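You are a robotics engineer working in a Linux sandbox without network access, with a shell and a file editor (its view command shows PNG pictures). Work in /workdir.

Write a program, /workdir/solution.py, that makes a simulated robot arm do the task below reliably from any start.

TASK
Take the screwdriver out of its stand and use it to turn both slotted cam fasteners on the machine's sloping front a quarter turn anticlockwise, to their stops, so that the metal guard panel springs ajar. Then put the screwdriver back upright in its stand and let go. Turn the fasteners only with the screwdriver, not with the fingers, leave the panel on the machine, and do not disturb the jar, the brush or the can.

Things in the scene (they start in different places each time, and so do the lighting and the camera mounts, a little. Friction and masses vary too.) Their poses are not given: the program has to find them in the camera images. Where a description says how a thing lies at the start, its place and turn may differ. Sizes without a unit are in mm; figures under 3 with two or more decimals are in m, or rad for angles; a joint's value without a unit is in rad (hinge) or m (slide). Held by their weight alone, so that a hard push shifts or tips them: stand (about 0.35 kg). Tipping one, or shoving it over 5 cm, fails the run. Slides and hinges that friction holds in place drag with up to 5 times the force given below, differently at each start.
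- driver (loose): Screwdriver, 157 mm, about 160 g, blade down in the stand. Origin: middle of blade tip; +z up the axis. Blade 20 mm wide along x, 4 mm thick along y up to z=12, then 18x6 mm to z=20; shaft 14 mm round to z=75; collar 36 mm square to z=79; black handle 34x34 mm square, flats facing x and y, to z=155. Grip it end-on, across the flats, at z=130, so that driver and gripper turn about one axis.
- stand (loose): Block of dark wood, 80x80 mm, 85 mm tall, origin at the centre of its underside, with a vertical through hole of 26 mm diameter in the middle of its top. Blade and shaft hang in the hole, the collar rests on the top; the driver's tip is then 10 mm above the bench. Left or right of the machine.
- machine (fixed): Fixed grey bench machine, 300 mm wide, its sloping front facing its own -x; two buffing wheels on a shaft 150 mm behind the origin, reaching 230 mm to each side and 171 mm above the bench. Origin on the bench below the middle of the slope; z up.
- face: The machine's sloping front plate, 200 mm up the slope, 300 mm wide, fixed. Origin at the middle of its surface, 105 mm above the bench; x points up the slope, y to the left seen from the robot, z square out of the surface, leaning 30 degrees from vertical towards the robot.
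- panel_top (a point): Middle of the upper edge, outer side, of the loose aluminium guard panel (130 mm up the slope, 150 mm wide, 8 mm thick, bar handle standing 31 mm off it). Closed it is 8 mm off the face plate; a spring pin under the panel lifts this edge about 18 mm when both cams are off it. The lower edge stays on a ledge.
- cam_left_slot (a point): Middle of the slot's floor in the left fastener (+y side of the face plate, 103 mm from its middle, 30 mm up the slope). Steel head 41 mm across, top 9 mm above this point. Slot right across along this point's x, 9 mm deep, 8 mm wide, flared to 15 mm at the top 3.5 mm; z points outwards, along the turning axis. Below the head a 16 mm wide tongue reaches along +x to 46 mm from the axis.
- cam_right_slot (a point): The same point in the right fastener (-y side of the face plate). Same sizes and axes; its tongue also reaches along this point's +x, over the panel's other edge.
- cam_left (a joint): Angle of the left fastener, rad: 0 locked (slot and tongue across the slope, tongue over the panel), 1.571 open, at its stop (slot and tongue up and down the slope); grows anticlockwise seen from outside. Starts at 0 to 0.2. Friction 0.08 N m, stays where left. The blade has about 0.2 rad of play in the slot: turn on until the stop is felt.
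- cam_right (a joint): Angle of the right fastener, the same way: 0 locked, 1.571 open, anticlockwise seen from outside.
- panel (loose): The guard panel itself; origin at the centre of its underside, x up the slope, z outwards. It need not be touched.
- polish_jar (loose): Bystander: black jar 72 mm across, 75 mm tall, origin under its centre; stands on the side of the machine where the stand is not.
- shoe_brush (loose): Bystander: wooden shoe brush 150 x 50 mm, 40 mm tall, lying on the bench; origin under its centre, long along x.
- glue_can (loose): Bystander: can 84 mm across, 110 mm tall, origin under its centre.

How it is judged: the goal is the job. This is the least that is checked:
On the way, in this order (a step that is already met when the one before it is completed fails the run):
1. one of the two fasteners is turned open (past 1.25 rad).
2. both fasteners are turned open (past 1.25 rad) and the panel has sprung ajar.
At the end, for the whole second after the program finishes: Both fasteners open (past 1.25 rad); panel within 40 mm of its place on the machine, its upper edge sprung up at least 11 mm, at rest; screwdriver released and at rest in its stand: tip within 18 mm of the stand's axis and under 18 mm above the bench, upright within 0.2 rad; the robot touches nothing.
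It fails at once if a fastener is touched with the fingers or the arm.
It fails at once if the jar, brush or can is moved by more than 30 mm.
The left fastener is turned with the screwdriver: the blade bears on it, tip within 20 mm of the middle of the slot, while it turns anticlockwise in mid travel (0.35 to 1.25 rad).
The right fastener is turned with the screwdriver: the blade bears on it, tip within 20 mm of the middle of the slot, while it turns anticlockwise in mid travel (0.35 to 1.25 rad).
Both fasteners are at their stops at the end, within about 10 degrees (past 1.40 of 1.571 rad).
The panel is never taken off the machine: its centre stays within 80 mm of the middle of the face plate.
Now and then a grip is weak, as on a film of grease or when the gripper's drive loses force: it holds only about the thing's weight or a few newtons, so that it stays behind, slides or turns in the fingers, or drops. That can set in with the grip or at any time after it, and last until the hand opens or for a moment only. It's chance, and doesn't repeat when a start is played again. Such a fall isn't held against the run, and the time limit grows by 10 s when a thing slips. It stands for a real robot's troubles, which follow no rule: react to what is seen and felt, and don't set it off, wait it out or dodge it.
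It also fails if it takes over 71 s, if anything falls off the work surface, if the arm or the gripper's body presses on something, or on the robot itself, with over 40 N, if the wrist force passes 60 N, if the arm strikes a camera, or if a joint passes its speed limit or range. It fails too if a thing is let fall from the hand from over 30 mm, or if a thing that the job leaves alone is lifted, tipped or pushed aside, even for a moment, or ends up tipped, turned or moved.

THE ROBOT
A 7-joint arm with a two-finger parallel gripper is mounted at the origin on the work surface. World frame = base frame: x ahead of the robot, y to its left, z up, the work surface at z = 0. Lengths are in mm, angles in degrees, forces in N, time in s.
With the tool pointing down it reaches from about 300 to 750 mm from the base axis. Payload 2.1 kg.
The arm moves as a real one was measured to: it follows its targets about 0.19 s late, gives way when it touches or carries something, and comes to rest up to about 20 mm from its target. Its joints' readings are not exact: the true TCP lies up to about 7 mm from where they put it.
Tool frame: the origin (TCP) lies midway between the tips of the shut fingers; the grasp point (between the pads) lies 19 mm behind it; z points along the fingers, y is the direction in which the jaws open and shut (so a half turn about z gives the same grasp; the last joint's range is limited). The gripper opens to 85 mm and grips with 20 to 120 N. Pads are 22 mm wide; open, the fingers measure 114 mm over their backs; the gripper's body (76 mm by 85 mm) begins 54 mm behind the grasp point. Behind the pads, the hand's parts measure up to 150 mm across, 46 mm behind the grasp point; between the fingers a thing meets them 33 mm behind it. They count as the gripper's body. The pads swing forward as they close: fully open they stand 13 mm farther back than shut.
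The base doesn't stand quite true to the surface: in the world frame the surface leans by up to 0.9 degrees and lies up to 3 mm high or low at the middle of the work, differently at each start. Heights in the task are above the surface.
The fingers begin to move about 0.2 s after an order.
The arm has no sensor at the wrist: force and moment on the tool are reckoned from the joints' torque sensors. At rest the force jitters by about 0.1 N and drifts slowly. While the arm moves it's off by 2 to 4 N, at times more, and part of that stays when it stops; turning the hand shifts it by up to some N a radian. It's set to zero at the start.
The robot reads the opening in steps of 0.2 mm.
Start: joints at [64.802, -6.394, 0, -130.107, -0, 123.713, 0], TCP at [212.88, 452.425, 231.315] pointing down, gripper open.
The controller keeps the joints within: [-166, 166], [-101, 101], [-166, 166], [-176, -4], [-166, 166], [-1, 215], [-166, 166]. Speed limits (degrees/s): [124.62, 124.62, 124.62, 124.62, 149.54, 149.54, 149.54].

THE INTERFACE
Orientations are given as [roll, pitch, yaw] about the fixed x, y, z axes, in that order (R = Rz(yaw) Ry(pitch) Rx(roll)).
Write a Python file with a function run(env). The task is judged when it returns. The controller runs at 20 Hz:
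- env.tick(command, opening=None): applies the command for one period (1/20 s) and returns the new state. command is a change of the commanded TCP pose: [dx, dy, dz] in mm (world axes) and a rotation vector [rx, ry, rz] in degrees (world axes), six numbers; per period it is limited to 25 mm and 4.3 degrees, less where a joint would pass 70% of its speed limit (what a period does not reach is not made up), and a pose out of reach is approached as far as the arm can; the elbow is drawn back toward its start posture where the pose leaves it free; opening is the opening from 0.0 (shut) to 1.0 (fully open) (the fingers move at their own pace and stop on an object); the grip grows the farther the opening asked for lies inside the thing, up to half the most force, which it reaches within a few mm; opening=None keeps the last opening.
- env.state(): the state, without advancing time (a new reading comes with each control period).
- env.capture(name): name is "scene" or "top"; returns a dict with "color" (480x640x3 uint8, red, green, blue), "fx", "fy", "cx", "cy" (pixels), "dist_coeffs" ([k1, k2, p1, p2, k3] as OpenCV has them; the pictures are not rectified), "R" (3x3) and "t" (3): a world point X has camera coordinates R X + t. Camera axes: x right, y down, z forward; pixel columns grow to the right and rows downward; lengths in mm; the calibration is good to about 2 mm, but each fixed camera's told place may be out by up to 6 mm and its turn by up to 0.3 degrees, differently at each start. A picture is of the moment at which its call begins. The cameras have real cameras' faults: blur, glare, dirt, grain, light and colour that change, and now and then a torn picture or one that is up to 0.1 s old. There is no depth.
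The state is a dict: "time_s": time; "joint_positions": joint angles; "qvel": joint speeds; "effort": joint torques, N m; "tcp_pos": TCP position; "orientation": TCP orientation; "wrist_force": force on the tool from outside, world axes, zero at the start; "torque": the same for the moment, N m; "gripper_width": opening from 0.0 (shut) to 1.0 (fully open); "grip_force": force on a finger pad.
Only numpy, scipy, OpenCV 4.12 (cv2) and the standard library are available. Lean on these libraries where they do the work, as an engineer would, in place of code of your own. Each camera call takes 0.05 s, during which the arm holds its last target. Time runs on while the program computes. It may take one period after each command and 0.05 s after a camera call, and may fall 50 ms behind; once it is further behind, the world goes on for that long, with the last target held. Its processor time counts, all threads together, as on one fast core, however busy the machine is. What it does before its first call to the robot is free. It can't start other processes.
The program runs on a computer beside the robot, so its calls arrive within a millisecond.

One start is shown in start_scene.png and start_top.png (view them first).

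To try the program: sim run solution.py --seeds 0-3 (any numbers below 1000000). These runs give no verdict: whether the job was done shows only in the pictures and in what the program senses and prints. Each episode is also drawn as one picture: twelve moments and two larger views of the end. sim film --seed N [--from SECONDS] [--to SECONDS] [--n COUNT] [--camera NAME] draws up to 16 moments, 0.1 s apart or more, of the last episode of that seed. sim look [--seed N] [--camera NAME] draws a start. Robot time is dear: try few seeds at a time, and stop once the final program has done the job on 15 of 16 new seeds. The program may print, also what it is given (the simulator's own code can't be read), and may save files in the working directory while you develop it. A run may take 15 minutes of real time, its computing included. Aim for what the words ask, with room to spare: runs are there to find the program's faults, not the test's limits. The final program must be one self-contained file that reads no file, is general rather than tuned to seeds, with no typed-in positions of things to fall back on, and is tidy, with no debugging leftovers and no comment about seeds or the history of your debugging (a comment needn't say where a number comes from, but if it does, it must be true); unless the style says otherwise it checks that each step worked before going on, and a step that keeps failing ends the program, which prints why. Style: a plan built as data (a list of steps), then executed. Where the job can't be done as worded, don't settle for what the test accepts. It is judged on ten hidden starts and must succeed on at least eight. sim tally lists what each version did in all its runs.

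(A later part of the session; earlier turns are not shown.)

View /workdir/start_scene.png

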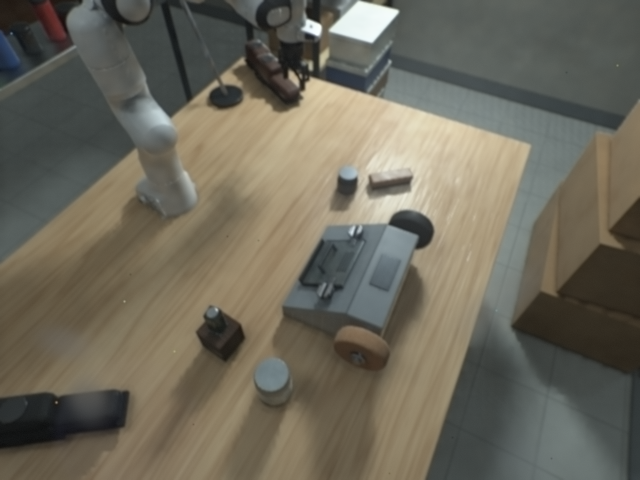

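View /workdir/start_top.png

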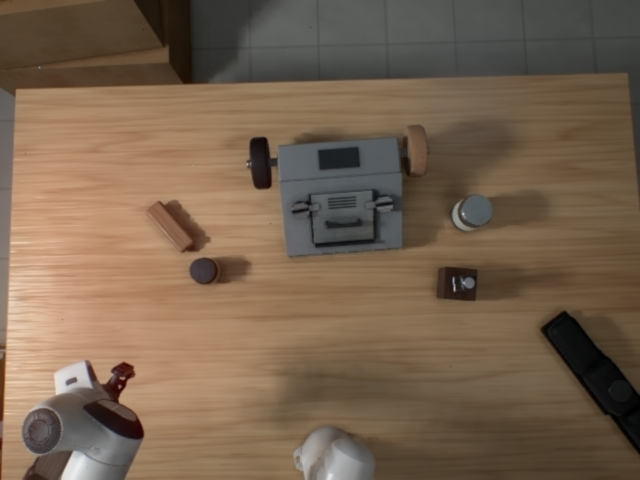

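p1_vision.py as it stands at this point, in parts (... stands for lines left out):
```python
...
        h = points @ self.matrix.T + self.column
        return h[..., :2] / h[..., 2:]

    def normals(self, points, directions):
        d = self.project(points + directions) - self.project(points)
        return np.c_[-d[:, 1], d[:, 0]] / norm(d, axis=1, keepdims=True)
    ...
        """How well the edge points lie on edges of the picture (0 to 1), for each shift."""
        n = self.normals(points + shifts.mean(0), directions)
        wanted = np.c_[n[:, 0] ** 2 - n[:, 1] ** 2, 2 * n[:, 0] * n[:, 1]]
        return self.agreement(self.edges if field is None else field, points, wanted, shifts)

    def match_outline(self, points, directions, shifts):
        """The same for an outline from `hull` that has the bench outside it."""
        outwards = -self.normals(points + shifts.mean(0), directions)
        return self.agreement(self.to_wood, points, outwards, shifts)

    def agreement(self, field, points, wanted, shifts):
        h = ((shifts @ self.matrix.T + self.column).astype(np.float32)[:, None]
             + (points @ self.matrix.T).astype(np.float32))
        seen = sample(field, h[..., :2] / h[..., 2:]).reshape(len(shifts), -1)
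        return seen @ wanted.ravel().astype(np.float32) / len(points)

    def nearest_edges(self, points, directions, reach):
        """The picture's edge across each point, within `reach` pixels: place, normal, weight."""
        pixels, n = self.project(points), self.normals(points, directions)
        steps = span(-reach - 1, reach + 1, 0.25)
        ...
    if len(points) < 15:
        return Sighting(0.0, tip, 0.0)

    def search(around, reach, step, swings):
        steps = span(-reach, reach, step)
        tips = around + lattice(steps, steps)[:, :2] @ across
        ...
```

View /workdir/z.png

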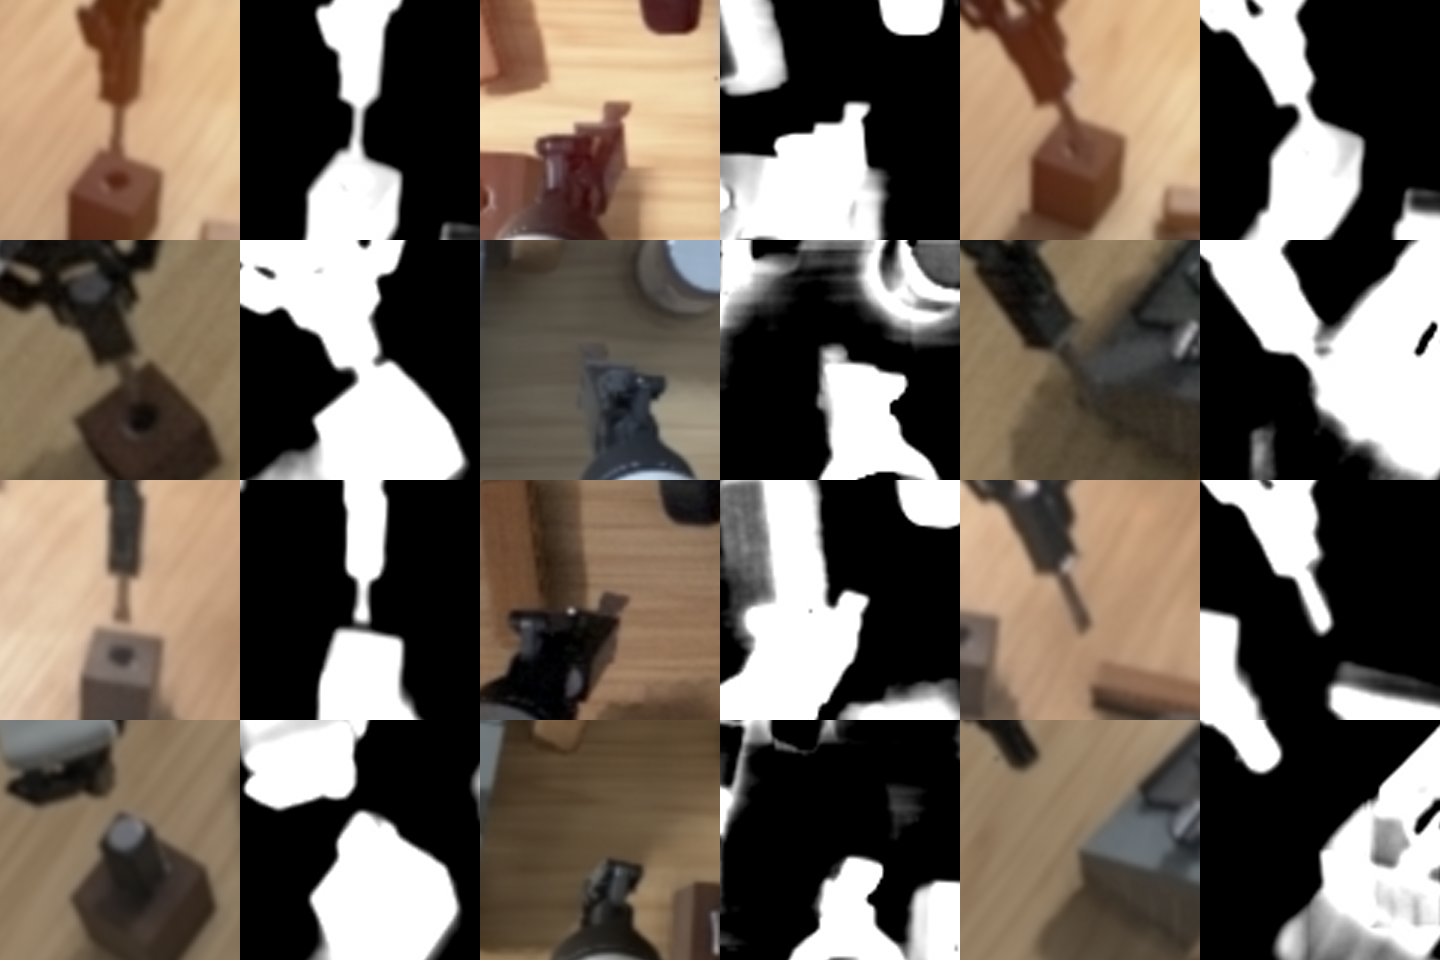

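```bash
cd /workdir; python3 - <<'E'
s=open('p1_vision.py').read()
s=s.replace('''        outwards = -self.normals(points + shifts.mean(0), directions)
        return self.agreement(self.to_wood, points, outwards, shifts)
''','''        outwards = -self.normals(points + shifts.mean(0), directions)
        seen = sample(self.to_wood, self.project_all(points, shifts)).reshape(len(shifts), -1)
        return seen @ outwards.ravel().astype(np.float32) / len(points)

    def match_region(self, points, directions, shifts):
        """How far such an outline has a thing just inside it and bare bench just outside."""
        outwards = -self.normals(points + shifts.mean(0), directions)
        pixels = self.project_all(points, shifts)
        inside, outside = (sample(self.in_front, pixels + np.float32(k * outwards)) for k in (-1.5, 2.5))
        return (inside - outside).mean(1)
''')
a=s.index('    def agreement');b=s.index('    def nearest_edges')
s=s[:a]+s[b:]
s=s.replace('''        return self.agreement(self.edges if field is None else field, points, wanted, shifts)
''','''        seen = sample(self.edges if field is None else field, self.project_all(points, shifts))
        return seen.reshape(len(shifts), -1) @ wanted.ravel().astype(np.float32) / len(points)
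''')
s=s.replace('''    def normals(''','''    def project_all(self, points, shifts):
        """Pixels of the points, a row for each shift."""
        h = np.float32(shifts @ self.matrix.T + self.column)[:, None] + np.float32(points @ self.matrix.T)
        return h[..., :2] / h[..., 2:]

    def normals(''')
a=s.index('    def search(around')
s=s[:a]+'''    def search(measures, around, reach, step, swings):
        steps = span(-reach, reach, step)
        tips = around + lattice(steps, steps)[:, :2] @ across
        found = []
        for swing in swings:
            turned = rot(jaws * swing) @ R
            scores = np.mean([m(points @ turned.T, directions @ turned.T, tips) for m in measures], 0)
            found.append(Sighting(scores.max(), tips[scores.argmax()], swing))
        return max(found, key=lambda s: s.score - 0.002 * abs(s.swing))

    rough = search([view.match_region, view.match_outline], tip, reach, 2, swings)
    fine = search([view.match_outline], rough.tip, 3, 0.3, rough.swing + span(-2, 2, 0.5))
    return fine._replace(score=rough.score)


def clearest_spot(backdrops, spots, R):
    """Of the spots (best first), one where the driver will stand out against bare bench."""
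    axis = np.outer([-25, -12, 0, 12, 25, 45, 65, 85], R[:, 2])
    cost = np.linspace(0, 0.12, len(spots))
    for view, clutter in backdrops:
        cost += sample(clutter, view.project_all(axis, spots)).mean(1)
    return spots[cost.argmin()]


def clutter_map(view, machine):
    clutter = view.in_front.copy()
    body = np.r_[rect(-87, 180, -150, 150, 0), np.vstack(HOUSING)]
    cv2.fillConvexPoly(clutter, cv2.convexHull(np.int32(view.project(place(machine, body)))), 1)
    return cv2.blur(cv2.dilate(clutter, np.ones((9, 9), np.uint8)), (13, 13))


def panel_is_ajar(top, machine):
    """Whether the panel's vents show where they are with its upper edge lifted."""
    def stripes(lift):
        xs = 27.5 + 7.75 * span(-0.5, 3.5, 0.5)
        points = lattice(xs, span(-28, 28, 4))
        points[:, 2] = 8 + lift * (points[:, 0] + 65) / 130
        shade = sample(top.log, top.project(place(machine, on_face(points))).reshape(len(xs), -1, 2))
        return shade.mean((1, 2))

    return stripes

'''
open('p1_vision.py','w').write(s)
E
cat > p2_arm.py <<'E'

# ---------------------------------------------------------------- the arm

PERIOD = 0.05
LAG = 4                 # periods by which the arm follows its target
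TCP_TO_GRASP = 21.0     # with the fingers as far apart as the handle is wide
FULL_OPENING = 85.0
FLIP = rot(180 * X)
TRIM_LIMIT = np.r_[25, 25, 25, 5, 5, 5]


class Arm:
    """Moves the frame of the driver (origin at the tip, z up the handle), held or not.

    The arm is soft and its joints stick, so its target is the goal plus a trim that feedback
    finds. Along directions of contact the feedback is off, and the arm acts as a spring.
    """

    def __init__(self, env):
        self.env = env
        self.swing = 0.0        # the driver's turn in the fingers, about the jaws' axis
        self.guard = None       # called every period; raises if the motion must not go on
        self.read(env.state())
        self.goal, self.goal_R = self.tip, self.R
        self.sent = self.hand_pose(self.tip, self.R)
        self.past = deque([(self.tip, self.R)] * LAG, LAG)
        self.trim, self.error = np.zeros(6), np.zeros(6)

    def read(self, state):
        self.state = state
        hand = Rotation.from_euler("xyz", state["orientation"], degrees=True).as_matrix()
        self.R = hand @ FLIP @ rot(Y * self.swing)
        self.tip = state["tcp_pos"] - TCP_TO_GRASP * hand[:, 2] - GRIP_HEIGHT * self.R[:, 2]
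        self.force = np.array(state["wrist_force"])
        self.width = state["gripper_width"] * FULL_OPENING
        self.grip = state["grip_force"]

    def hand_pose(self, tip, R):
        hand = R @ rot(-Y * self.swing) @ FLIP
        return tip + GRIP_HEIGHT * R[:, 2] + TCP_TO_GRASP * hand[:, 2], hand

    def set_swing(self, swing):
        """Take note of how the driver lies in the fingers; the hand stays where it is."""
        turned = self.goal_R @ rot(Y * (swing - self.swing))
        self.goal = self.goal + GRIP_HEIGHT * (self.goal_R - turned)[:, 2]
        self.goal_R, self.swing = turned, swing
        self.past.extend([(self.goal, self.goal_R)] * LAG)
        self.read(self.state)

    def rebase(self):
        """Make the present pose the goal, which takes the load off whatever is touched."""
        self.goal, self.goal_R = self.tip, self.R
        self.past.extend([(self.goal, self.goal_R)] * LAG)
        self.error = np.zeros(6)

    def tick(self, soft=None, opening=None):
        """One period. `soft` is a direction without feedback, or "all"."""
        due, due_R = self.past[0]
        error = np.r_[due - self.tip, rotvec(due_R @ self.R.T)]
        if isinstance(soft, str):
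            error[:] = self.error[:] = 0
        elif soft is not None:
            error[:3] -= soft * (error[:3] @ soft)
            self.error[:3] -= soft * (self.error[:3] @ soft)
        pace = norm(self.past[1][0] - due) + 2 * norm(rotvec(self.past[1][1] @ due_R.T))
        gain = 1 / (1 + (pace / 5) ** 2)
        self.trim = np.clip(self.trim + 0.2 * gain * error, -TRIM_LIMIT, TRIM_LIMIT)
        push = self.trim + gain * (0.7 * error + np.repeat([1.8, 1.0], 3) * (error - self.error))
        self.error = error
        self.past.append((self.goal, self.goal_R))
        position, hand = self.hand_pose(self.goal + push[:3], rot(push[3:]) @ self.goal_R)
        step, turn = position - self.sent[0], rotvec(hand @ self.sent[1].T)
        share = 1 / max(1, norm(step) / 24, norm(turn) / 4.2)
        self.sent = self.sent[0] + share * step, rot(share * turn) @ self.sent[1]
        self.read(self.env.tick(share * np.r_[step, turn], opening))
        if self.guard:
            self.guard()

    def wait(self, seconds, soft=None, opening=None):
        for _ in range(round(seconds / PERIOD)):
            self.tick(soft, opening)

    def move(self, *tips, R=None, speed=260.0, spin=70.0, soft=None):
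        """Go through the tips to the last, rounding the corners, and turn to R on the way."""
        start_R = self.goal_R
        turn = np.zeros(3) if R is None else rotvec(R @ start_R.T)
        path = np.array([self.goal, *tips])
        lengths = np.r_[0, np.cumsum(norm(np.diff(path, axis=0), axis=1) + 1e-6)]
        count = int(max(lengths[-1] / speed, norm(turn) / spin) / PERIOD) + 2
        progress = np.pad(np.linspace(0, 1, count), (2, 4), mode="edge")
        samples = np.c_[np.array([np.interp(progress * lengths[-1], lengths, k) for k in path.T]).T, progress]
        samples = np.pad(samples, ((1, 0), (0, 0)), mode="edge")
        for row in ndimage.convolve1d(samples, np.r_[1, 2, 3, 3, 3, 3, 3, 2, 1] / 21, axis=0, mode="nearest"):
            self.goal, self.goal_R = row[:3], rot(row[3] * turn) @ start_R
            self.tick(soft)

    def settle(self, within=1.0, patience=1.5):
        """Wait until the tip has stayed near its goal for a moment."""
        calm = 0
        for _ in range(round(patience / PERIOD)):
            before = self.tip
            self.tick()
            near = norm(self.goal - self.tip) < within and norm(self.tip - before) < 0.4 * within
            calm = calm + 1 if near else 0
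            if calm == 3:
                return

    def feel_along(self, direction, distance, speed, force):
        """Advance until something pushes back with `force`; say whether it did."""
        resting = self.force
        for _ in range(round(distance / speed / PERIOD)):
            self.goal = self.goal + direction * speed * PERIOD
            self.tick(soft=direction)
            if (resting - self.force) @ direction > force:
                return True
        return False

E
cat > p3_job.py <<'E'

# ---------------------------------------------------------------- the job

CARRY_HEIGHT = 205.0    # of the tip; clears the fasteners, the panel's handle and the wheels
LIFT_HEIGHT = 140.0
AT_STOP = 83.0          # a slot seen at this angle or more is at its stop
FIRM_GRIP = 30.0


class Job:
    """What is known of the scene, and the steps that a plan can name."""

    def __init__(self, env):
        self.env = env
        self.arm = Arm(env)
        self.slots = {}

    def look(self, *cameras, shots=3):
        views = {name: View([self.env.capture(name) for _ in range(shots)]) for name in cameras}
        self.arm.read(self.env.state())
        return views

    def watch_grip(self):
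        if self.arm.grip < FIRM_GRIP or self.arm.width < HANDLE_WIDTH - 4:
            raise GripFailed(f"the grip is down to {self.arm.grip:.0f} N at {self.arm.width:.0f} mm")

    # -- survey

    def survey(self):
        views = self.look("top", "scene", shots=5)
        self.machines = find_machine(views)
        self.machine = self.machines["top"]
        self.stands = find_stand(views, self.machine)
        self.backdrops = {name: (view, clutter_map(view, self.machines[name])) for name, view in views.items()}
        self.face_R = rot(Z * self.machine[2]) @ FACE
        self.slots = {side: find_slot(views["top"], self.machine, side) for side in SLOTS}
        stand = self.stands["top"]
        self.driver = find_standing_driver(views["top"], stand, stand[2] + span(-30, 30, 1.5))
        if self.driver is None:
            raise StepFailed("the driver is not to be seen in its stand")
        self.driver[:2] += 0.35 * (self.stands["scene"] - stand)[:2]
        self.order = ("left", "right") if stand[1] > self.machine[1] else ("right", "left")
        dbg("survey", self.machines, self.stands, self.driver, self.slots)

    # -- taking the driver

    def take_driver(self):
        arm = self.arm
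        spot, yaw = np.r_[self.driver[:2], TIP_IN_STAND], self.driver[2]
        arm.move(spot + 75 * Z, R=rot(Z * yaw), speed=380)
        arm.settle(4)
        twist = 0.0
        for attempt in range(5):
            arm.move(spot, R=rot(Z * (yaw + twist)), speed=130)
            arm.settle(1.5, 1.0)
            self.seated = arm.tip
            arm.wait(0.9, "all", 0.0)
            dbg("closed", arm.width, arm.grip, twist, arm.tip - spot, arm.force)
            if arm.grip > FIRM_GRIP and abs(arm.width - HANDLE_WIDTH + 0.5) < 1.0:
                break
            if arm.grip > FIRM_GRIP:
                twist = (-10, 10, -20, 20, 0)[attempt]
                spot = spot + (3 * Z if attempt == 0 else 0)
            arm.wait(0.6, "all", 0.8)
        else:
            raise StepFailed("the handle does not lie flat in the fingers")
        arm.guard = self.watch_grip
        arm.move(np.r_[arm.goal[:2], LIFT_HEIGHT], speed=120)

    # -- turning a fastener

    def sight_for(self, side, R):
        """From where the arm puts the tip to where the top camera has it, beside a fastener."""
        arm = self.arm
        sign = np.sign(SLOTS[side][1])
        spots = place(self.machine, lattice(span(-90, 40, 10), sign * span(150, 280, 10), [CARRY_HEIGHT, 240]))
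        slot = place(self.machine, self.slots[side][1])
        spots = spots[norm((spots + 440 * R[:, 2])[:, :2], axis=1) > 270]
        spots = spots[np.argsort(norm(spots - slot, axis=1))]
        spot = clearest_spot(self.backdrops.values(), spots, R)
        over = place(self.machine, np.r_[0, 0, CARRY_HEIGHT])
        crossing = (arm.goal - over) @ self.face_R[:, 1] * sign < 0
        arm.move(*([over] if crossing else []), spot, R=R)
        arm.settle(3, 0.8)
        views = self.look("scene", "top")
        offset = np.r_[(self.machines["scene"] - self.machine)[:2], 0]
        top = sight_driver(views["top"], arm.tip, arm.R, arm.R[:, 1], 28, span(-12, 12, 4))
        scene = sight_driver(views["scene"], arm.tip + offset, arm.R, arm.R[:, 1], 28, [top.swing])
        rays = np.c_[top.tip - views["top"].eye, views["scene"].eye - scene.tip]
        along = np.linalg.lstsq(rays, scene.tip - offset - top.tip, rcond=None)[0]
        tip = top.tip + along[0] * rays[:, 0]
        gap = norm(scene.tip - offset - top.tip - rays @ along)
        dbg("sight", side, top.score, scene.score, top.swing, (tip - arm.tip) @ arm.R, gap, mark=(views, dict(top=top, scene=scene), arm.R))
        return tip - arm.tip

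    def insert_blade(self, side, R, offset):
        arm, out = self.arm, self.face_R[:, 2]
        floor = place(self.machine, self.slots[side][1])
        mouth = floor + (SLOT_DEPTH - 3) * out
        # Coming down the top camera's line of sight, an error in depth does no harm.
        ray = self.backdrops["top"][0].eye - mouth
        ray /= norm(ray)
        arm.move(mouth - offset + 50 * ray, mouth - offset + 20 * ray, R=R, speed=200)
        arm.settle(1.2)
        resting = arm.force
        touched = arm.feel_along(-ray, 50, 25, 5.5)
        dbg("touch", touched, (arm.tip + offset - floor) @ R, (arm.force - resting) @ R)
        arm.wait(0.3, "all")
        dbg("seat", (arm.tip + offset - floor) @ R, (arm.force - resting) @ R)

    def turn_to_stop(self, side):
        arm, out = self.arm, self.face_R[:, 2]
        start_R, angle = arm.goal_R, self.slots[side][0]
        turned = lambda R: angle + rotvec(R @ start_R.T) @ out
        recent = deque([0.0] * 5, 5)
        stopped = False
        while not stopped and turned(arm.goal_R) < 120:
            rate = np.interp(turned(arm.goal_R), [angle, angle + 8, 80, 95], [20, 60, 60, 25])
            arm.goal_R = rot(out * rate * PERIOD) @ arm.goal_R
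            arm.tick("all")
            recent.append(turned(arm.R))
            stopped = recent[-1] > 80 and recent[-1] - recent[0] < 1.5
        dbg("turned", stopped, turned(arm.goal_R), turned(arm.R), (arm.tip - arm.goal) @ arm.R)
        arm.rebase()
        arm.move(arm.goal, R=rot(-5 * out) @ arm.R, soft="all")
        clear = arm.goal + 35 * out
        arm.move(clear, np.r_[clear[:2], CARRY_HEIGHT] - 20 * self.face_R[:, 0] * [1, 1, 0], speed=150)
        return stopped

    def open_fastener(self, which):
        side = self.order[which]
        R = self.face_R @ rot(Z * (self.slots[side][0] - 90))
        offset = self.sight_for(side, R)
        self.insert_blade(side, R, offset)
        self.turn_to_stop(side)
        self.arm.wait(0.2)
        self.slots[side] = find_slot(self.look("top")["top"], self.machine, side)
        dbg("slot", self.slots[side][0])
        if self.slots[side][0] < AT_STOP:
            raise StepFailed(f"the {side} fastener is only at {self.slots[side][0]:.0f} degrees")

    # -- putting the driver back

    def stow_driver(self):
        arm = self.arm
        view, clutter = self.backdrops["scene"]
        first = np.r_[self.stands["scene"][:2], STAND_TOP]
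        away = (first - view.eye) * [1, 1, 0]
        away /= norm(away)
        # The hole is tightest along the blade, so the blade lies across the camera's view.
        R = np.c_[np.cross(away, Z), away, Z]
        hole = self.seated + (STAND_TOP - TIP_IN_STAND) * Z
        spots = lattice(span(-60, 60, 10), span(-60, 60, 10), [55, 75, 95])
        spots = spots[np.argsort(norm(spots, axis=1))]
        spot = clearest_spot([(view, clutter)], first + spots, R) - first + hole
        arm.move(np.r_[spot[:2], CARRY_HEIGHT], spot, R=R)
        arm.settle(3, 0.8)
        view = self.look("scene")["scene"]
        score, stand = match_stand(view, first, 20, 2, self.stands["scene"][2] + span(-6, 6, 6))
        stand = refine_pose(view, stand_outline(view, stand), stand, keep_yaw=True)
        due = arm.tip - hole + first
        seen = sight_driver(view, due, arm.R, arm.R[:, 1], 28, span(-12, 12, 3))
        ray = seen.tip - view.eye
        tip = seen.tip + ray * (due[2] - seen.tip[2]) / ray[2]
        dbg("stow", score, stand - self.stands["scene"], seen.score, seen.swing, (tip - due) @ R, mark=(dict(scene=view), dict(scene=seen), arm.R))
        hole = arm.tip + np.r_[stand[:2], STAND_TOP] - tip
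        for shift in (0, 4.5, -4.5):
            arm.move(hole + shift * away + 14 * Z, speed=150)
            arm.settle(1.0)
            resting = arm.force
            blocked = arm.feel_along(-Z, 36, 30, 5)
            dbg("hole", blocked, (arm.tip - hole) @ R, arm.force - resting)
            if not blocked:
                break
            arm.rebase()
            arm.move(arm.tip + 14 * Z)
        else:
            raise StepFailed("the blade does not go into the stand")
        arm.move(np.r_[arm.goal[:2], self.seated[2] + 12], speed=80)
        arm.feel_along(-Z, 35, 25, 4)
        dbg("seated", arm.tip - self.seated, arm.force - resting)
        arm.guard = None
        arm.rebase()
        arm.wait(0.7, "all", 1.0)
        arm.move(arm.goal + 90 * Z, speed=200)
        arm.settle(3, 0.5)


PLAN = [
    ("survey",),
    ("take_driver",),
    ("open_fastener", 0),
    ("open_fastener", 1),
    ("stow_driver",),
]
TRIES = 3


def run(env):
    job = Job(env)
    for name, *arguments in PLAN:
        for _ in range(TRIES):
            try:
                getattr(job, name)(*arguments)
                break
            except GripFailed as trouble:
                print(f"{name}: {trouble}")
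                job.arm.guard = None
                job.arm.wait(3)
                return
            except StepFailed as trouble:
                print(f"{name}: {trouble}")
        else:
            print(f"giving up: {name} keeps failing")
            return
E
cat > harness.py <<'E'

import pickle as _pk
np.set_printoptions(precision=1,suppress=True,linewidth=200)
_REC=dict(log=[],shots=[],marks=[]); _ENV=[None]
def dbg(*a,mark=None):
    print('%5.1f'%_ENV[0].t,*[round(float(x),2) if isinstance(x,(float,np.floating)) else x for x in a])
    if mark: _REC['marks'].append((a[0],{k:(v.rgb,v.matrix,v.column) for k,v in mark[0].items()},{k:tuple(v) for k,v in mark[1].items()},mark[2]))
class _Env:
    def __init__(s,e): s.e=e; s.t=0
    def state(s): return s.e.state()
    def tick(s,c,o=None):
        st=s.e.tick(c,o); s.t=st['time_s']; _REC['log'].append(dict(st,cmd=c,op=o)); return st
    def capture(s,n):
        c=s.e.capture(n); _REC['shots'].append((s.t,n,c)); return c
_run=run
def run(env):
    _ENV[0]=_Env(env)
    try: _run(_ENV[0])
    finally:
        tag='%08d'%(abs(_REC['shots'][0][2]['t'][0])*1e5); print('rec',tag); _pk.dump(_REC,open(f'/workdir/data/r_{tag}.pkl','wb'))
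E
cat > mk.sh <<'E'
cat p1_vision.py p2_arm.py p3_job.py harness.py > dev.py
E
sh mk.sh; sim run dev.py --seeds 3-5
```

```text
seed 3: ran (42.27 s, 0.32 s of it while the program computed)
  peaks (forces smoothed over 0.04 s; joint_speed as a share of its limit): {'wrist_N': 16.67, 'joint_speed': 0.52}
  printed:
      0.0 survey {'top': array([518.4, -15. ,   1.9]), 'scene': array([522.8, -14.5,   1.9])} {'top': array([458.8, 343.4,  -2.5]), 'scene': array([459.3, 343.1,  -2.5])} [457.9 344.6  -7. ] {'left': (np.float64(8.0), array([ 17.3, 102.9, 133.5])), 'right': (np.float64(0.5), array([  17.3, -103. ,  133.5]))}
      5.7 closed 33.16 59.89 0.0 [-2.1  2.2  0.2] [-1.5 -2.1 -1.6]
      9.3 sight left 0.79 0.67 -1.0 [10.1 -2.6  8.9] 5.54
     13.5 touch True [-0.1  1.1  6.5] [-0.4 -3.4 14.1]
     13.8 seat [0.  2.4 6.7] [-1.  -1.1  6.7]
     16.5 turned False 120.85 112.95 [ -3.7 -10.3   6.1]
     18.1 slot 87.5
     20.7 sight right 0.74 0.84 -1.5 [8.2 0.4 3.2] 2.68
     25.3 touch True [1.8 1.8 0.5] [-1.9 -0.1  7.9]
     25.6 seat [2.1 1.9 0.5] [-2.3 -1.2 11.8]
     28.4 turned False 120.22 112.71 [  5.5 -10.9  14.6]
     30.0 slot 87.5
     33.6 stow 0.86 [ 0.1 -1.   0. ] 0.55 -0.5 [1.  3.1 0. ]
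     37.4 hole False [  0.3   0.2 -13.6] [0.6 0.2 2.1]
     39.0 seated [ 1.  -3.4  0.3] [-0.7 -0.5  4.6]
    rec 00913293
seed 4: ran (44.69 s, 0.29 s of it while the program computed)
  peaks (forces smoothed over 0.04 s; joint_speed as a share of its limit): {'wrist_N': 16.92, 'joint_speed': 0.61}
  printed:
      0.0 survey {'top': array([576.5,  56.5,  -9.7]), 'scene': array([571.9,  54.3,  -9.7])} {'top': array([ 479.3, -313.3,   -2.9]), 'scene': array([ 472.2, -317.3,   -2.9])} [ 478.2 -313.7    3.1] {'left': (np.float64(9.5), array([ 18.6, 103.1, 134.2])), 'right': (np.float64(3.5), array([  18.2, -103. ,  134. ]))}
      7.4 closed 33.16 63.99 0.0 [3.4 0.1 0.4] [2.6 4.  0.9]
     11.5 sight right 0.66 0.82 1.0 [-4.2 -7.4  8.2] 2.84
     16.1 touch True [0.3 1.8 1.8] [ 2.4 -1.1 10.3]
     16.4 seat [0.4 1.8 1.8] [ 2.7 -1.6  9.1]
     19.2 turned False 120.22 111.94 [ 8.  -1.9 11.5]
     20.8 slot 90.5
     23.3 sight left 0.81 0.81 1.5 [-3.1 -8.4  7.1] 1.33
     27.8 touch True [-1.4  0.5  0.1] [ 1.7 -0.  13.1]
     28.1 seat [-2.5  0.8  0.2] [ 2.1 -1.2  7.9]
     30.8 turned False 120.22 111.85 [ 1.1 -3.9 13.5]
     32.5 slot 93.5
     36.1 stow 0.88 [0.2 3.1 0. ] 0.73 0.0 [12.2  6.1  0. ]
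     39.8 hole False [-0.1  1.3 -9.2] [-0.6  1.8  0.8]
     41.4 seated [ -1.8 -10.8   1.2] [-2.5  1.  15.7]
    rec 01257073
seed 5: ran (44.01 s, 0.26 s of it while the program computed)
  peaks (forces smoothed over 0.04 s; joint_speed as a share of its limit): {'wrist_N': 15.36, 'joint_speed': 0.62}
  printed:
      0.0 survey {'top': array([560.2,   8.6,  -5.4]), 'scene': array([557.6,   1.6,  -5.4])} {'top': array([ 379.1, -329.6,  -17.4]), 'scene': array([ 382. , -338.9,  -17.4])} [ 380.9 -333.6  -39.9] {'left': (np.float64(9.5), array([ 18.6, 103.1, 134.2])), 'right': (np.float64(9.5), array([  18.2, -103. ,  134. ]))}
      7.6 closed 33.16 59.65 0.0 [4.  0.3 0.5] [ 5.2 -4.4 -2.2]
     11.1 sight right 0.55 0.78 1.5 [-3.6 -5.3 -2.8] 3.05
     15.8 touch True [ 0.5 -0.7 -4.4] [-2.1 -1.3  8.2]
     16.1 seat [ 0.5 -0.8 -4.4] [-2.4 -2.2 11.6]
     18.8 turned False 120.22 111.95 [11.7 -2.8 12.4]
     20.4 slot 92.0
     23.1 sight left 0.8 0.81 0.5 [ 1.3 -4.3  0.5] 2.97
     27.5 touch True [-1.6  0.3  2.4] [-0.9 -0.4 13. ]
     27.8 seat [-1.4  0.5  2.4] [-1.1 -0.3  7.2]
     30.4 turned False 120.22 111.76 [ 2.6 -6.2 11. ]
     32.1 slot 92.0
     35.3 stow 0.91 [-0.1  0.   0. ] 0.74 0.0 [10.7  0.6  0. ]
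     39.1 hole False [  0.2  -0.  -10.9] [ 0.1 -0.1  0.2]
     40.7 seated [-4.5 -9.4  0.3] [-0.5  1.8  6.7]
    rec 00600986
seed 3 drawn, picture: /workdir/pics/film_21_3.png
seed 4 drawn, picture: /workdir/pics/film_21_4.png
seed 5 drawn, picture: /workdir/pics/film_21_5.png
3 run
```

View /workdir/pics/film_21_4.png

```bash
cd /workdir; cat > show.py <<'E'
import sys,pickle,numpy as np
from scipy.spatial.transform import Rotation as Rot
np.set_printoptions(precision=1,suppress=True,linewidth=200,floatmode='fixed',sign=' ')
L=pickle.load(open(f'data/r_{sys.argv[1]}.pkl','rb'))['log']; t0,t1=map(float,sys.argv[2:4]); n=int(sys.argv[4]) if len(sys.argv)>4 else 1
L=[l for l in L if t0<=l['time_s']<=t1]; F=np.diag([1,-1,-1.])
H=lambda l:Rot.from_euler('xyz',l['orientation'],degrees=True).as_matrix()@F
R0=H(L[0]); tip=lambda l:l['tcp_pos']-113*H(l)[:,2]; c=np.zeros(6)
for i,l in enumerate(L):
    if i: c+=l['cmd']
    if i%n==0: print('%.2f'%l['time_s'],(tip(l)-tip(L[0]))@R0,'cmd',c[:3]@R0,'rot',Rot.from_matrix(R0.T@H(l)).as_rotvec(degrees=True),'%.1f'%(c[3:]@R0[:,2]),'F',(l['wrist_force']-L[0]['wrist_force'])@R0,'Tz %.2f e7 %.2f w %.1f g %.0f'%(l['torque']@R0[:,2],l['effort'][6],l['gripper_width']*85,l['grip_force']))
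E
python3 show.py 01257073 14.6 20 2; python3 show.py 01257073 38.5 42.5 2
```

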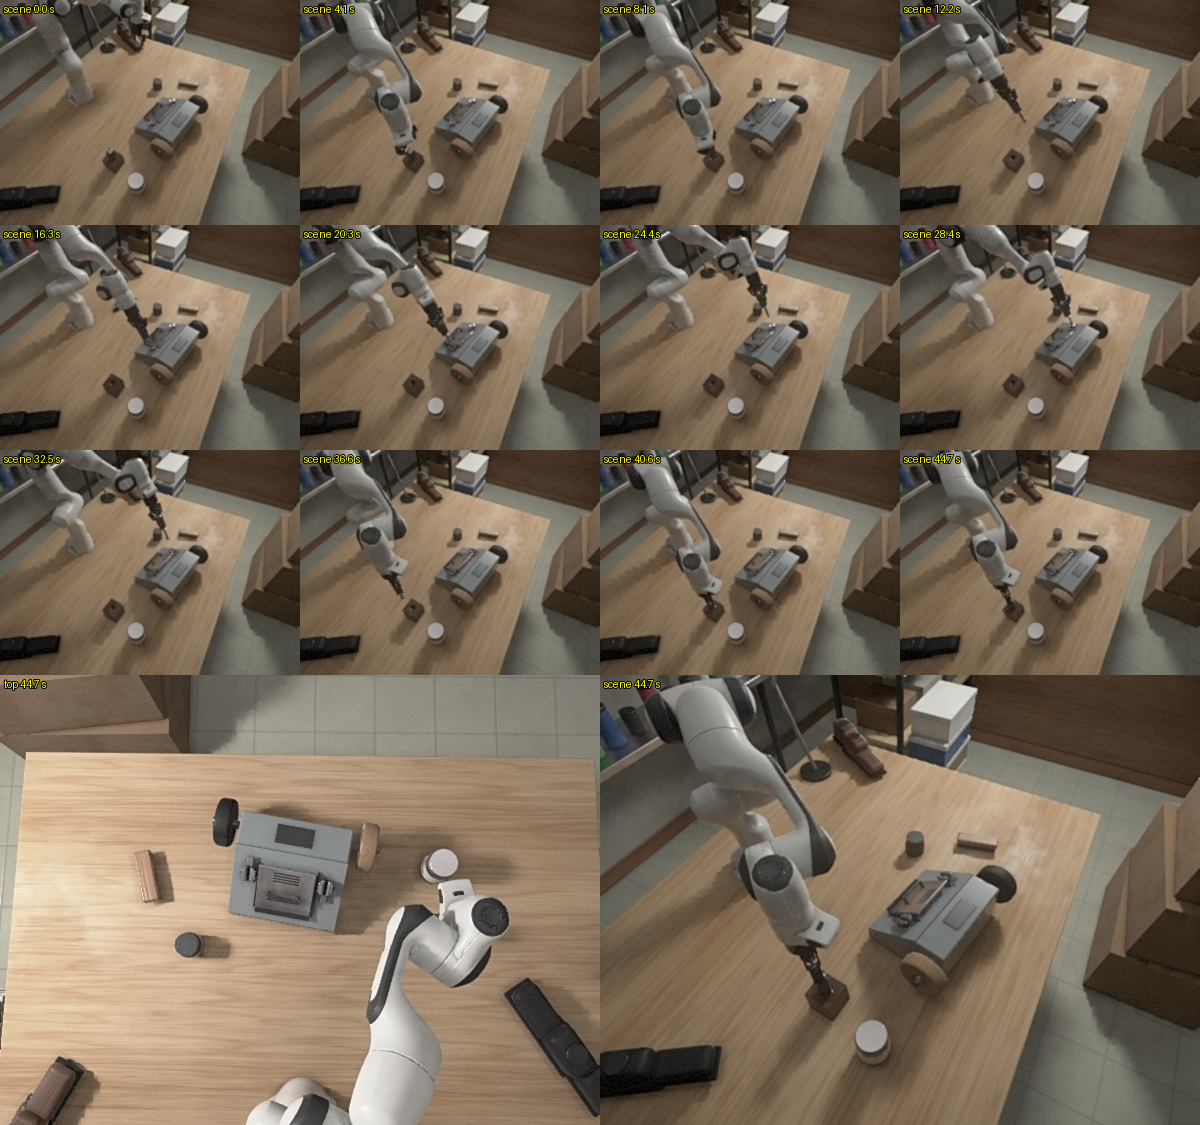

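```text
14.64 [ 0.0  0.0  0.0] cmd [ 0.0  0.0  0.0] rot [ 0.0  0.0  0.0] 0.0 F [ 0.0  0.0  0.0] Tz -0.66 e7 -0.16 w 33.2 g 64
14.74 [ 1.6  0.0  0.1] cmd [-2.3 -0.7 -1.8] rot [ 0.0 -0.1 -0.1] 0.1 F [ 0.7 -0.1 -0.2] Tz -0.64 e7 -0.27 w 33.2 g 64
14.84 [ 1.5 -0.8 -0.1] cmd [-2.2 -1.1 -4.4] rot [-0.1 -0.1 -0.1] 0.1 F [ 0.5  0.1  0.1] Tz -0.64 e7 -0.09 w 33.2 g 64
14.94 [ 0.1 -2.5 -0.6] cmd [-0.3 -0.7 -7.4] rot [-0.2 -0.1 -0.0] 0.1 F [ 0.9  0.2 -0.5] Tz -0.63 e7 -0.11 w 33.2 g 64
15.04 [ 0.1 -3.7 -1.1] cmd [ -0.3  -0.0 -10.4] rot [-0.2 -0.1  0.0] 0.0 F [ 1.5  0.2 -0.5] Tz -0.61 e7 -0.16 w 33.2 g 64
15.14 [ 1.7 -3.6 -2.1] cmd [ -2.6  -0.8 -12.7] rot [-0.0 -0.2 -0.0] 0.0 F [ 2.3  0.4 -0.7] Tz -0.60 e7 -0.13 w 33.2 g 64
15.24 [ 2.2 -4.1 -4.1] cmd [ -3.6  -1.5 -15.1] rot [-0.0 -0.2 -0.1] 0.1 F [ 2.2 -0.0 -1.0] Tz -0.59 e7 -0.08 w 33.2 g 64
15.34 [ 0.7 -5.0 -6.6] cmd [ -1.9  -1.5 -17.9] rot [-0.1 -0.1 -0.1] 0.1 F [ 1.9 -0.0 -0.8] Tz -0.59 e7 -0.16 w 33.2 g 64
15.44 [-0.4 -5.2 -9.2] cmd [ -0.9  -2.4 -20.2] rot [-0.0 -0.0 -0.0] 0.0 F [ 1.4 -0.0  0.4] Tz -0.60 e7 0.02 w 33.2 g 64
15.54 [  0.5  -5.5 -12.0] cmd [ -2.4  -3.7 -22.3] rot [-0.0 -0.0 -0.0] -0.0 F [ 2.2  0.1 -0.4] Tz -0.58 e7 -0.10 w 33.2 g 64
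15.64 [  1.4  -6.6 -14.7] cmd [ -3.9  -4.2 -24.9] rot [-0.1 -0.1 -0.1] 0.1 F [ 2.4  0.3  0.1] Tz -0.60 e7 -0.10 w 33.2 g 64
15.74 [  0.8  -6.4 -16.9] cmd [ -3.2  -5.1 -27.2] rot [ 0.0 -0.1 -0.1] 0.1 F [ 2.0  0.5  1.0] Tz -0.58 e7 -0.07 w 33.2 g 64
15.84 [ -0.5  -5.8 -18.7] cmd [ -1.6  -8.0 -28.4] rot [ 0.2 -0.0 -0.0] 0.0 F [ 2.1  0.4  1.2] Tz -0.54 e7 -0.14 w 33.2 g 64
15.94 [ -0.6  -5.9 -20.3] cmd [ -1.8  -8.9 -30.8] rot [ 0.3  0.0 -0.0] 0.0 F [ 2.0  1.1  1.1] Tz -0.56 e7 -0.13 w 33.2 g 64
16.04 [  0.3  -5.9 -21.7] cmd [ -3.2 -10.6 -32.6] rot [ 0.3  0.0 -0.0] -0.0 F [ 2.3  1.2  0.9] Tz -0.53 e7 -0.12 w 33.2 g 64
16.14 [  0.3  -6.0 -23.1] cmd [ -3.2 -12.5 -34.4] rot [ 0.4 -0.0 -0.1] 0.0 F [ 2.4 -1.1 10.3] Tz -0.52 e7 -0.06 w 33.2 g 65
16.24 [  0.4  -6.0 -23.1] cmd [ -2.7 -10.9 -35.3] rot [ 0.4 -0.1 -0.1] 0.0 F [ 2.6 -1.2  8.3] Tz -0.50 e7 -0.01 w 33.2 g 65
16.34 [  0.4  -5.9 -23.1] cmd [ -2.7 -10.9 -35.3] rot [ 0.4 -0.1 -0.0] 0.0 F [ 2.8 -1.8  9.3] Tz -0.49 e7 0.02 w 33.2 g 65
16.44 [  0.4  -6.0 -23.1] cmd [ -2.7 -10.9 -35.3] rot [ 0.5 -0.2 -0.0] 0.0 F [ 2.7 -1.6  9.1] Tz -0.49 e7 -0.04 w 33.2 g 65
16.54 [  0.4  -5.9 -23.1] cmd [ -2.7 -10.9 -35.3] rot [ 0.5 -0.2  0.0] 2.3 F [ 2.5 -1.2  7.9] Tz -0.50 e7 -0.24 w 33.2 g 65
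16.64 [  0.4  -6.1 -23.0] cmd [ -2.7 -10.9 -35.3] rot [ 0.5 -0.2  0.6] 5.8 F [ 2.8 -0.8  5.8] Tz -0.50 e7 -0.90 w 33.2 g 64
16.74 [  0.3  -6.1 -23.0] cmd [ -2.7 -10.9 -35.3] rot [ 0.6 -0.3  2.2] 11.2 F [ 2.6 -0.2  4.0] Tz -0.54 e7 -1.22 w 33.2 g 64
16.84 [  0.2  -5.6 -23.0] cmd [ -2.7 -10.9 -35.3] rot [ 0.7 -0.4  5.9] 17.2 F [ 2.7 -0.6  3.8] Tz -0.51 e7 -1.06 w 33.2 g 64
16.94 [ -0.2  -4.8 -23.1] cmd [ -2.7 -10.9 -35.3] rot [ 0.8 -0.4 11.0] 23.2 F [ 2.9 -1.8  4.0] Tz -0.44 e7 -1.01 w 33.2 g 64
17.04 [ -0.4  -4.4 -23.1] cmd [ -2.7 -10.9 -35.3] rot [ 0.8 -0.4 16.6] 29.2 F [ 1.7 -2.4  5.2] Tz -0.64 e7 -1.06 w 33.2 g 64
17.14 [ -0.5  -4.4 -23.1] cmd [ -2.7 -10.9 -35.3] rot [ 0.9 -0.4 22.2] 35.2 F [ 1.6 -2.9  5.7] Tz -0.64 e7 -1.17 w 33.2 g 64
17.24 [ -0.6  -4.5 -23.1] cmd [ -2.7 -10.9 -35.3] rot [ 0.9 -0.4 28.1] 41.2 F [ 2.5 -2.4  4.2] Tz -0.62 e7 -1.18 w 33.2 g 64
17.34 [ -0.7  -4.7 -23.2] cmd [ -2.7 -10.9 -35.3] rot [ 0.9 -0.5 34.0] 47.2 F [ 1.0 -2.9  4.5] Tz -0.68 e7 -1.16 w 33.2 g 64
17.44 [ -0.7  -4.7 -23.2] cmd [ -2.7 -10.9 -35.3] rot [ 0.9 -0.5 40.0] 53.2 F [ 0.8 -2.2  4.1] Tz -0.70 e7 -1.25 w 33.2 g 64
17.54 [ -0.8  -4.9 -23.2] cmd [ -2.7 -10.9 -35.3] rot [ 0.9 -0.5 45.9] 59.2 F [ 0.1 -2.6  3.9] Tz -0.71 e7 -1.15 w 33.2 g 64
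17.64 [ -0.8  -5.0 -23.2] cmd [ -2.7 -10.9 -35.3] rot [ 0.9 -0.6 51.9] 65.2 F [ 0.2 -3.1  4.4] Tz -0.70 e7 -1.21 w 33.2 g 64
17.74 [ -0.9  -5.1 -23.3] cmd [ -2.7 -10.9 -35.3] rot [ 0.9 -0.6 57.9] 71.2 F [ 0.6 -3.8  4.7] Tz -0.66 e7 -1.20 w 33.2 g 64
17.84 [ -0.9  -5.2 -23.3] cmd [ -2.7 -10.9 -35.3] rot [ 0.9 -0.7 63.9] 77.2 F [ 1.1 -4.8  9.0] Tz -0.63 e7 -1.11 w 33.2 g 65
17.94 [ -0.9  -5.3 -23.4] cmd [ -2.7 -10.9 -35.3] rot [ 0.9 -0.7 69.9] 82.7 F [ 1.6 -6.6  9.9] Tz -0.59 e7 -1.00 w 33.2 g 65
18.04 [ -0.9  -5.4 -23.4] cmd [ -2.7 -10.9 -35.3] rot [ 0.9 -0.7 75.6] 87.0 F [ 3.2 -6.9 11.4] Tz -0.47 e7 -0.93 w 33.2 g 65
18.14 [ -1.0  -5.6 -23.4] cmd [ -2.7 -10.9 -35.3] rot [ 0.9 -0.8 80.6] 90.3 F [ 3.4 -6.3 10.7] Tz -0.43 e7 -0.81 w 33.2 g 65
18.24 [ -1.0  -5.6 -23.4] cmd [ -2.7 -10.9 -35.3] rot [ 0.9 -0.8 84.7] 93.0 F [ 4.4 -6.7 10.6] Tz -0.37 e7 -0.82 w 33.2 g 65
18.34 [ -1.0  -5.8 -23.4] cmd [ -2.7 -10.9 -35.3] rot [ 0.9 -0.8 88.0] 95.5 F [ 5.3 -6.3  9.5] Tz -0.31 e7 -0.67 w 33.2 g 65
18.44 [ -1.0  -5.9 -23.4] cmd [ -2.7 -10.9 -35.3] rot [ 0.9 -0.8 90.8] 98.0 F [ 5.2 -6.7 10.1] Tz -0.32 e7 -0.70 w 33.2 g 65
18.54 [ -1.0  -5.9 -23.4] cmd [ -2.7 -10.9 -35.3] rot [ 0.9 -0.9 93.4] 100.5 F [ 5.4 -7.2 10.2] Tz -0.32 e7 -0.75 w 33.2 g 65
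18.64 [ -1.0  -6.0 -23.4] cmd [ -2.7 -10.9 -35.3] rot [ 0.9 -0.9 96.0] 103.0 F [ 5.7 -8.0 10.2] Tz -0.33 e7 -0.75 w 33.2 g 65
18.74 [ -1.0  -6.1 -23.4] cmd [ -2.7 -10.9 -35.3] rot [ 0.9 -0.9 98.5] 105.5 F [ 5.4 -8.8 11.0] Tz -0.35 e7 -0.78 w 33.2 g 65
18.84 [ -0.9  -6.2 -23.4] cmd [ -2.7 -10.9 -35.3] rot [  0.9  -0.9 101.0] 108.0 F [ 5.0 -9.1 11.6] Tz -0.37 e7 -0.75 w 33.2 g 65
18.94 [ -0.9  -6.2 -23.4] cmd [ -2.7 -10.9 -35.3] rot [  0.9  -0.9 103.4] 110.5 F [ 5.8 -8.6 11.9] Tz -0.47 e7 -0.90 w 33.2 g 65
19.04 [ -0.9  -6.3 -23.4] cmd [ -2.7 -10.9 -35.3] rot [  0.9  -0.9 105.5] 113.0 F [ 6.1 -8.6 11.7] Tz -0.72 e7 -1.16 w 33.2 g 65
19.14 [ -0.8  -6.3 -23.4] cmd [ -2.7 -10.9 -35.3] rot [  0.9  -0.9 107.4] 115.5 F [ 5.5 -8.7 11.2] Tz -1.00 e7 -1.48 w 33.2 g 65
19.24 [ -0.8  -6.4 -23.4] cmd [ -2.8  -8.0 -29.5] rot [  0.9  -0.9 109.3] 112.5 F [ 4.9 -9.2 11.3] Tz -1.34 e7 -1.82 w 33.2 g 66
19.34 [ -0.7  -6.3 -23.3] cmd [ -3.1  -5.2 -23.7] rot [  1.0  -0.9 109.9] 107.4 F [ 4.6 -7.6  3.5] Tz -0.97 e7 -0.27 w 33.2 g 65
19.44 [ -0.9  -6.2 -23.2] cmd [ -3.1  -5.2 -23.7] rot [  1.0  -0.9 107.9] 105.9 F [ 5.0 -6.8 -0.3] Tz -0.69 e7 -0.29 w 33.2 g 64
19.54 [ -0.8  -6.2 -23.1] cmd [ -3.2  -5.2 -23.7] rot [  1.0  -0.8 106.3] 104.5 F [ 4.1 -5.6 -3.3] Tz -0.59 e7 -0.18 w 33.2 g 64
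19.64 [ -1.0  -6.2 -23.1] cmd [ -3.2  -5.2 -23.7] rot [  1.0  -0.8 105.1] 103.6 F [ 3.3 -5.4 -4.6] Tz -0.53 e7 -0.11 w 33.2 g 63
19.74 [ -1.0  -6.2 -23.0] cmd [ -3.1  -5.8 -24.3] rot [  0.9  -0.8 104.0] 103.4 F [ 3.6 -5.7 -4.0] Tz -0.45 e7 -0.05 w 33.2 g 63
19.84 [ -1.0  -6.2 -23.0] cmd [ -3.2  -5.5 -20.8] rot [  0.9  -0.9 103.5] 103.1 F [ 3.3 -5.4 -4.0] Tz -0.43 e7 -0.07 w 33.2 g 64
19.94 [ -1.0  -6.2 -23.0] cmd [ -2.9  -5.6 -12.8] rot [  0.8  -0.9 103.2] 103.6 F [ 3.0 -5.8 -3.9] Tz -0.44 e7 -0.12 w 33.2 g 63
38.54 [ 0.0  0.0  0.0] cmd [ 0.0  0.0  0.0] rot [ 0.0  0.0  0.0] 0.0 F [ 0.0  0.0  0.0] Tz 0.13 e7 0.56 w 33.2 g 64
38.64 [-0.5  0.8 -0.1] cmd [ 0.2  0.1 -0.1] rot [ 0.0  0.0  0.0] -0.0 F [ 0.1  0.1  0.4] Tz 0.13 e7 0.59 w 33.2 g 64
38.74 [-0.5  1.6 -0.2] cmd [-0.1 -0.2 -2.8] rot [ 0.1  0.1 -0.0] 0.0 F [ 0.2  0.4  0.1] Tz 0.11 e7 0.52 w 33.2 g 64
38.84 [-0.4  2.4 -0.8] cmd [-0.5 -0.3 -5.8] rot [ 0.2  0.1  0.0] 0.0 F [ 0.2  0.7 -0.0] Tz 0.10 e7 0.58 w 33.2 g 64
38.94 [-0.5  4.1 -2.3] cmd [-0.4 -1.7 -8.8] rot [ 0.3  0.1  0.0] 0.0 F [ 0.1  1.0 -0.9] Tz 0.09 e7 0.60 w 33.2 g 64
39.04 [-0.7  6.4 -4.2] cmd [ -0.2  -4.1 -11.8] rot [ 0.6  0.1  0.0] 0.0 F [ 0.5  0.8  0.1] Tz 0.11 e7 0.56 w 33.2 g 64
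39.14 [-0.8  8.2 -5.8] cmd [ -0.1  -6.4 -14.8] rot [ 0.8  0.1  0.0] 0.0 F [ 1.2  0.8  1.1] Tz 0.14 e7 0.59 w 33.2 g 64
39.24 [-0.8  7.8 -7.2] cmd [ -0.3  -7.5 -17.8] rot [ 0.6  0.1  0.0] 0.0 F [ 0.7  1.1  1.3] Tz 0.10 e7 0.55 w 33.2 g 64
39.34 [-0.6  6.6 -8.9] cmd [ -0.6  -7.5 -20.8] rot [ 0.3  0.1  0.0] 0.0 F [ 0.6  1.2  1.0] Tz 0.10 e7 0.58 w 33.2 g 64
39.44 [ -0.6   6.5 -11.3] cmd [ -0.6  -9.6 -23.8] rot [ 0.3  0.1  0.0] 0.0 F [ 1.1  1.2  1.5] Tz 0.11 e7 0.69 w 33.2 g 64
39.54 [ -0.7   6.1 -14.0] cmd [ -0.4 -11.2 -26.8] rot [ 0.3  0.1  0.0] 0.0 F [ 0.8  2.3  1.0] Tz 0.07 e7 0.57 w 33.2 g 64
39.64 [ -0.7   4.2 -16.7] cmd [ -0.6 -10.4 -29.8] rot [ 0.1  0.1  0.0] 0.0 F [ 1.7  1.2  1.1] Tz 0.12 e7 0.46 w 33.2 g 64
39.74 [ -0.8   3.2 -20.1] cmd [ -0.6 -10.5 -32.8] rot [ 0.1  0.1  0.0] 0.0 F [ 1.4  1.6  1.1] Tz 0.10 e7 0.57 w 33.2 g 64
39.84 [ -1.0   3.2 -23.7] cmd [ -0.4 -11.7 -35.8] rot [ 0.1  0.1  0.0] 0.0 F [ 1.2  1.6  1.3] Tz 0.09 e7 0.51 w 33.2 g 64
39.94 [ -1.1   2.5 -27.2] cmd [ -0.5 -11.7 -44.5] rot [ 0.1  0.1  0.0] 0.0 F [ 1.3  2.6  2.6] Tz 0.06 e7 0.52 w 33.2 g 64
40.04 [ -1.2   1.3 -34.6] cmd [ -0.3  -9.0 -45.8] rot [-0.2  0.2  0.0] 0.0 F [ 0.9  2.7  2.0] Tz 0.03 e7 0.42 w 33.2 g 64
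40.14 [ -1.2   3.5 -40.3] cmd [ -0.5 -13.0 -44.6] rot [ 0.2  0.2  0.0] 0.0 F [ 1.1  2.2  0.9] Tz 0.08 e7 0.57 w 33.2 g 64
40.24 [ -1.0   3.6 -41.5] cmd [ -0.6 -13.3 -56.0] rot [ 0.3  0.2  0.0] 0.0 F [ 1.2  2.2  2.2] Tz 0.08 e7 0.49 w 33.2 g 64
40.34 [ -1.2   0.6 -42.4] cmd [ -0.5 -10.6 -69.0] rot [-0.2  0.2  0.0] 0.0 F [ 0.5  1.2  3.4] Tz 0.08 e7 0.53 w 33.2 g 64
40.44 [ -1.2   0.6 -49.0] cmd [ -0.3 -10.7 -77.0] rot [-0.3  0.2  0.0] 0.0 F [-0.1  1.3  3.2] Tz 0.06 e7 0.40 w 33.2 g 64
40.54 [ -1.3   2.7 -59.9] cmd [ -0.5 -12.8 -80.5] rot [-0.1  0.2  0.0] 0.0 F [-0.3  1.0  2.2] Tz 0.08 e7 0.50 w 33.2 g 64
40.64 [ -1.4   3.3 -69.7] cmd [ -0.4 -13.3 -82.6] rot [ 0.1  0.3  0.1] -0.0 F [ 1.6  1.0  2.8] Tz 0.14 e7 0.48 w 33.2 g 64
40.74 [ -1.4   2.4 -76.0] cmd [ -0.6 -12.0 -83.5] rot [ 0.2  0.3  0.1] -0.1 F [ 1.0  0.3  2.6] Tz 0.14 e7 0.51 w 33.2 g 64
40.84 [ -1.4   1.8 -79.0] cmd [ -0.6 -11.7 -86.8] rot [ 0.2  0.3  0.1] -0.1 F [ 0.9  0.1  2.8] Tz 0.13 e7 0.59 w 33.2 g 64
40.94 [ -1.4   1.6 -79.6] cmd [ -0.5 -11.7 -89.3] rot [ 0.1  0.3  0.1] -0.1 F [ 1.2  0.2  3.4] Tz 0.14 e7 0.53 w 33.2 g 64
41.04 [ -1.3   1.2 -80.4] cmd [ -0.5 -11.3 -91.8] rot [-0.0  0.2  0.1] -0.1 F [ 1.0  0.3  3.3] Tz 0.12 e7 0.48 w 33.2 g 64
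41.14 [ -1.3   1.5 -82.1] cmd [ -0.5 -11.7 -94.3] rot [-0.1  0.2  0.0] -0.1 F [ 0.9  0.8  2.9] Tz 0.10 e7 0.47 w 33.2 g 64
41.24 [ -1.3   2.0 -84.4] cmd [ -0.4 -12.2 -96.8] rot [-0.0  0.2  0.0] -0.1 F [ 0.5  0.2  2.8] Tz 0.12 e7 0.52 w 33.2 g 64
41.34 [ -1.3   1.8 -86.9] cmd [ -0.3 -11.8 -99.3] rot [ 0.0  0.2  0.0] -0.1 F [ 0.9  0.4  2.3] Tz 0.11 e7 0.58 w 33.2 g 64
41.44 [ -1.3   1.1 -88.2] cmd [ -0.6 -12.0 -96.3] rot [-0.1  0.2  0.0] -0.1 F [ 0.2  0.8  6.7] Tz 0.12 e7 0.48 w 33.2 g 64
41.54 [ -1.3   1.1 -88.2] cmd [ -0.6 -12.0 -96.3] rot [-0.1  0.1  0.0] -0.1 F [ 0.3  1.0  6.1] Tz 0.12 e7 0.53 w 33.2 g 64
41.64 [ -1.3   1.0 -88.3] cmd [ -0.6 -12.0 -96.3] rot [-0.1  0.1 -0.0] -0.1 F [-0.3 -0.1  3.2] Tz 0.13 e7 0.55 w 39.2 g 0
41.74 [ -1.7   0.8 -88.3] cmd [ -0.6 -12.0 -96.3] rot [-0.1  0.1 -0.1] -0.1 F [-0.4 -0.2  3.3] Tz 0.13 e7 0.54 w 53.8 g 0
41.84 [ -2.0   0.7 -88.3] cmd [ -0.6 -12.0 -96.3] rot [-0.1  0.1 -0.1] -0.1 F [-0.1 -0.5  3.0] Tz 0.15 e7 0.49 w 68.2 g 0
41.94 [ -2.0   0.7 -88.3] cmd [ -0.6 -12.0 -96.3] rot [-0.1  0.0 -0.1] -0.1 F [-0.4 -0.4  3.1] Tz 0.13 e7 0.49 w 81.4 g 0
42.04 [ -1.9   0.6 -88.3] cmd [ -0.6 -12.0 -96.3] rot [-0.1  0.0 -0.1] -0.1 F [-0.4 -0.3  3.1] Tz 0.13 e7 0.51 w 84.9 g 0
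42.14 [ -1.6   0.6 -88.3] cmd [  1.3  -9.7 -96.0] rot [-0.1 -0.0 -0.1] 0.2 F [-0.3 -0.0  3.4] Tz 0.12 e7 0.61 w 85.1 g 0
42.24 [ -1.4   0.6 -88.3] cmd [  0.1 -11.0 -92.0] rot [-0.1  0.0 -0.1] 0.1 F [-0.4 -0.2  3.5] Tz 0.13 e7 0.63 w 85.1 g 0
42.34 [ -0.6   0.7 -88.3] cmd [ -0.8 -10.8 -81.9] rot [-0.1  0.0 -0.0] 0.0 F [-0.3 -0.3  3.8] Tz 0.12 e7 0.60 w 85.1 g 0
42.44 [ -0.4  -0.0 -87.2] cmd [ -0.7 -10.6 -63.5] rot [-0.2  0.1  0.0] 0.0 F [-0.3 -0.2  2.5] Tz 0.14 e7 0.57 w 85.1 g 0
```

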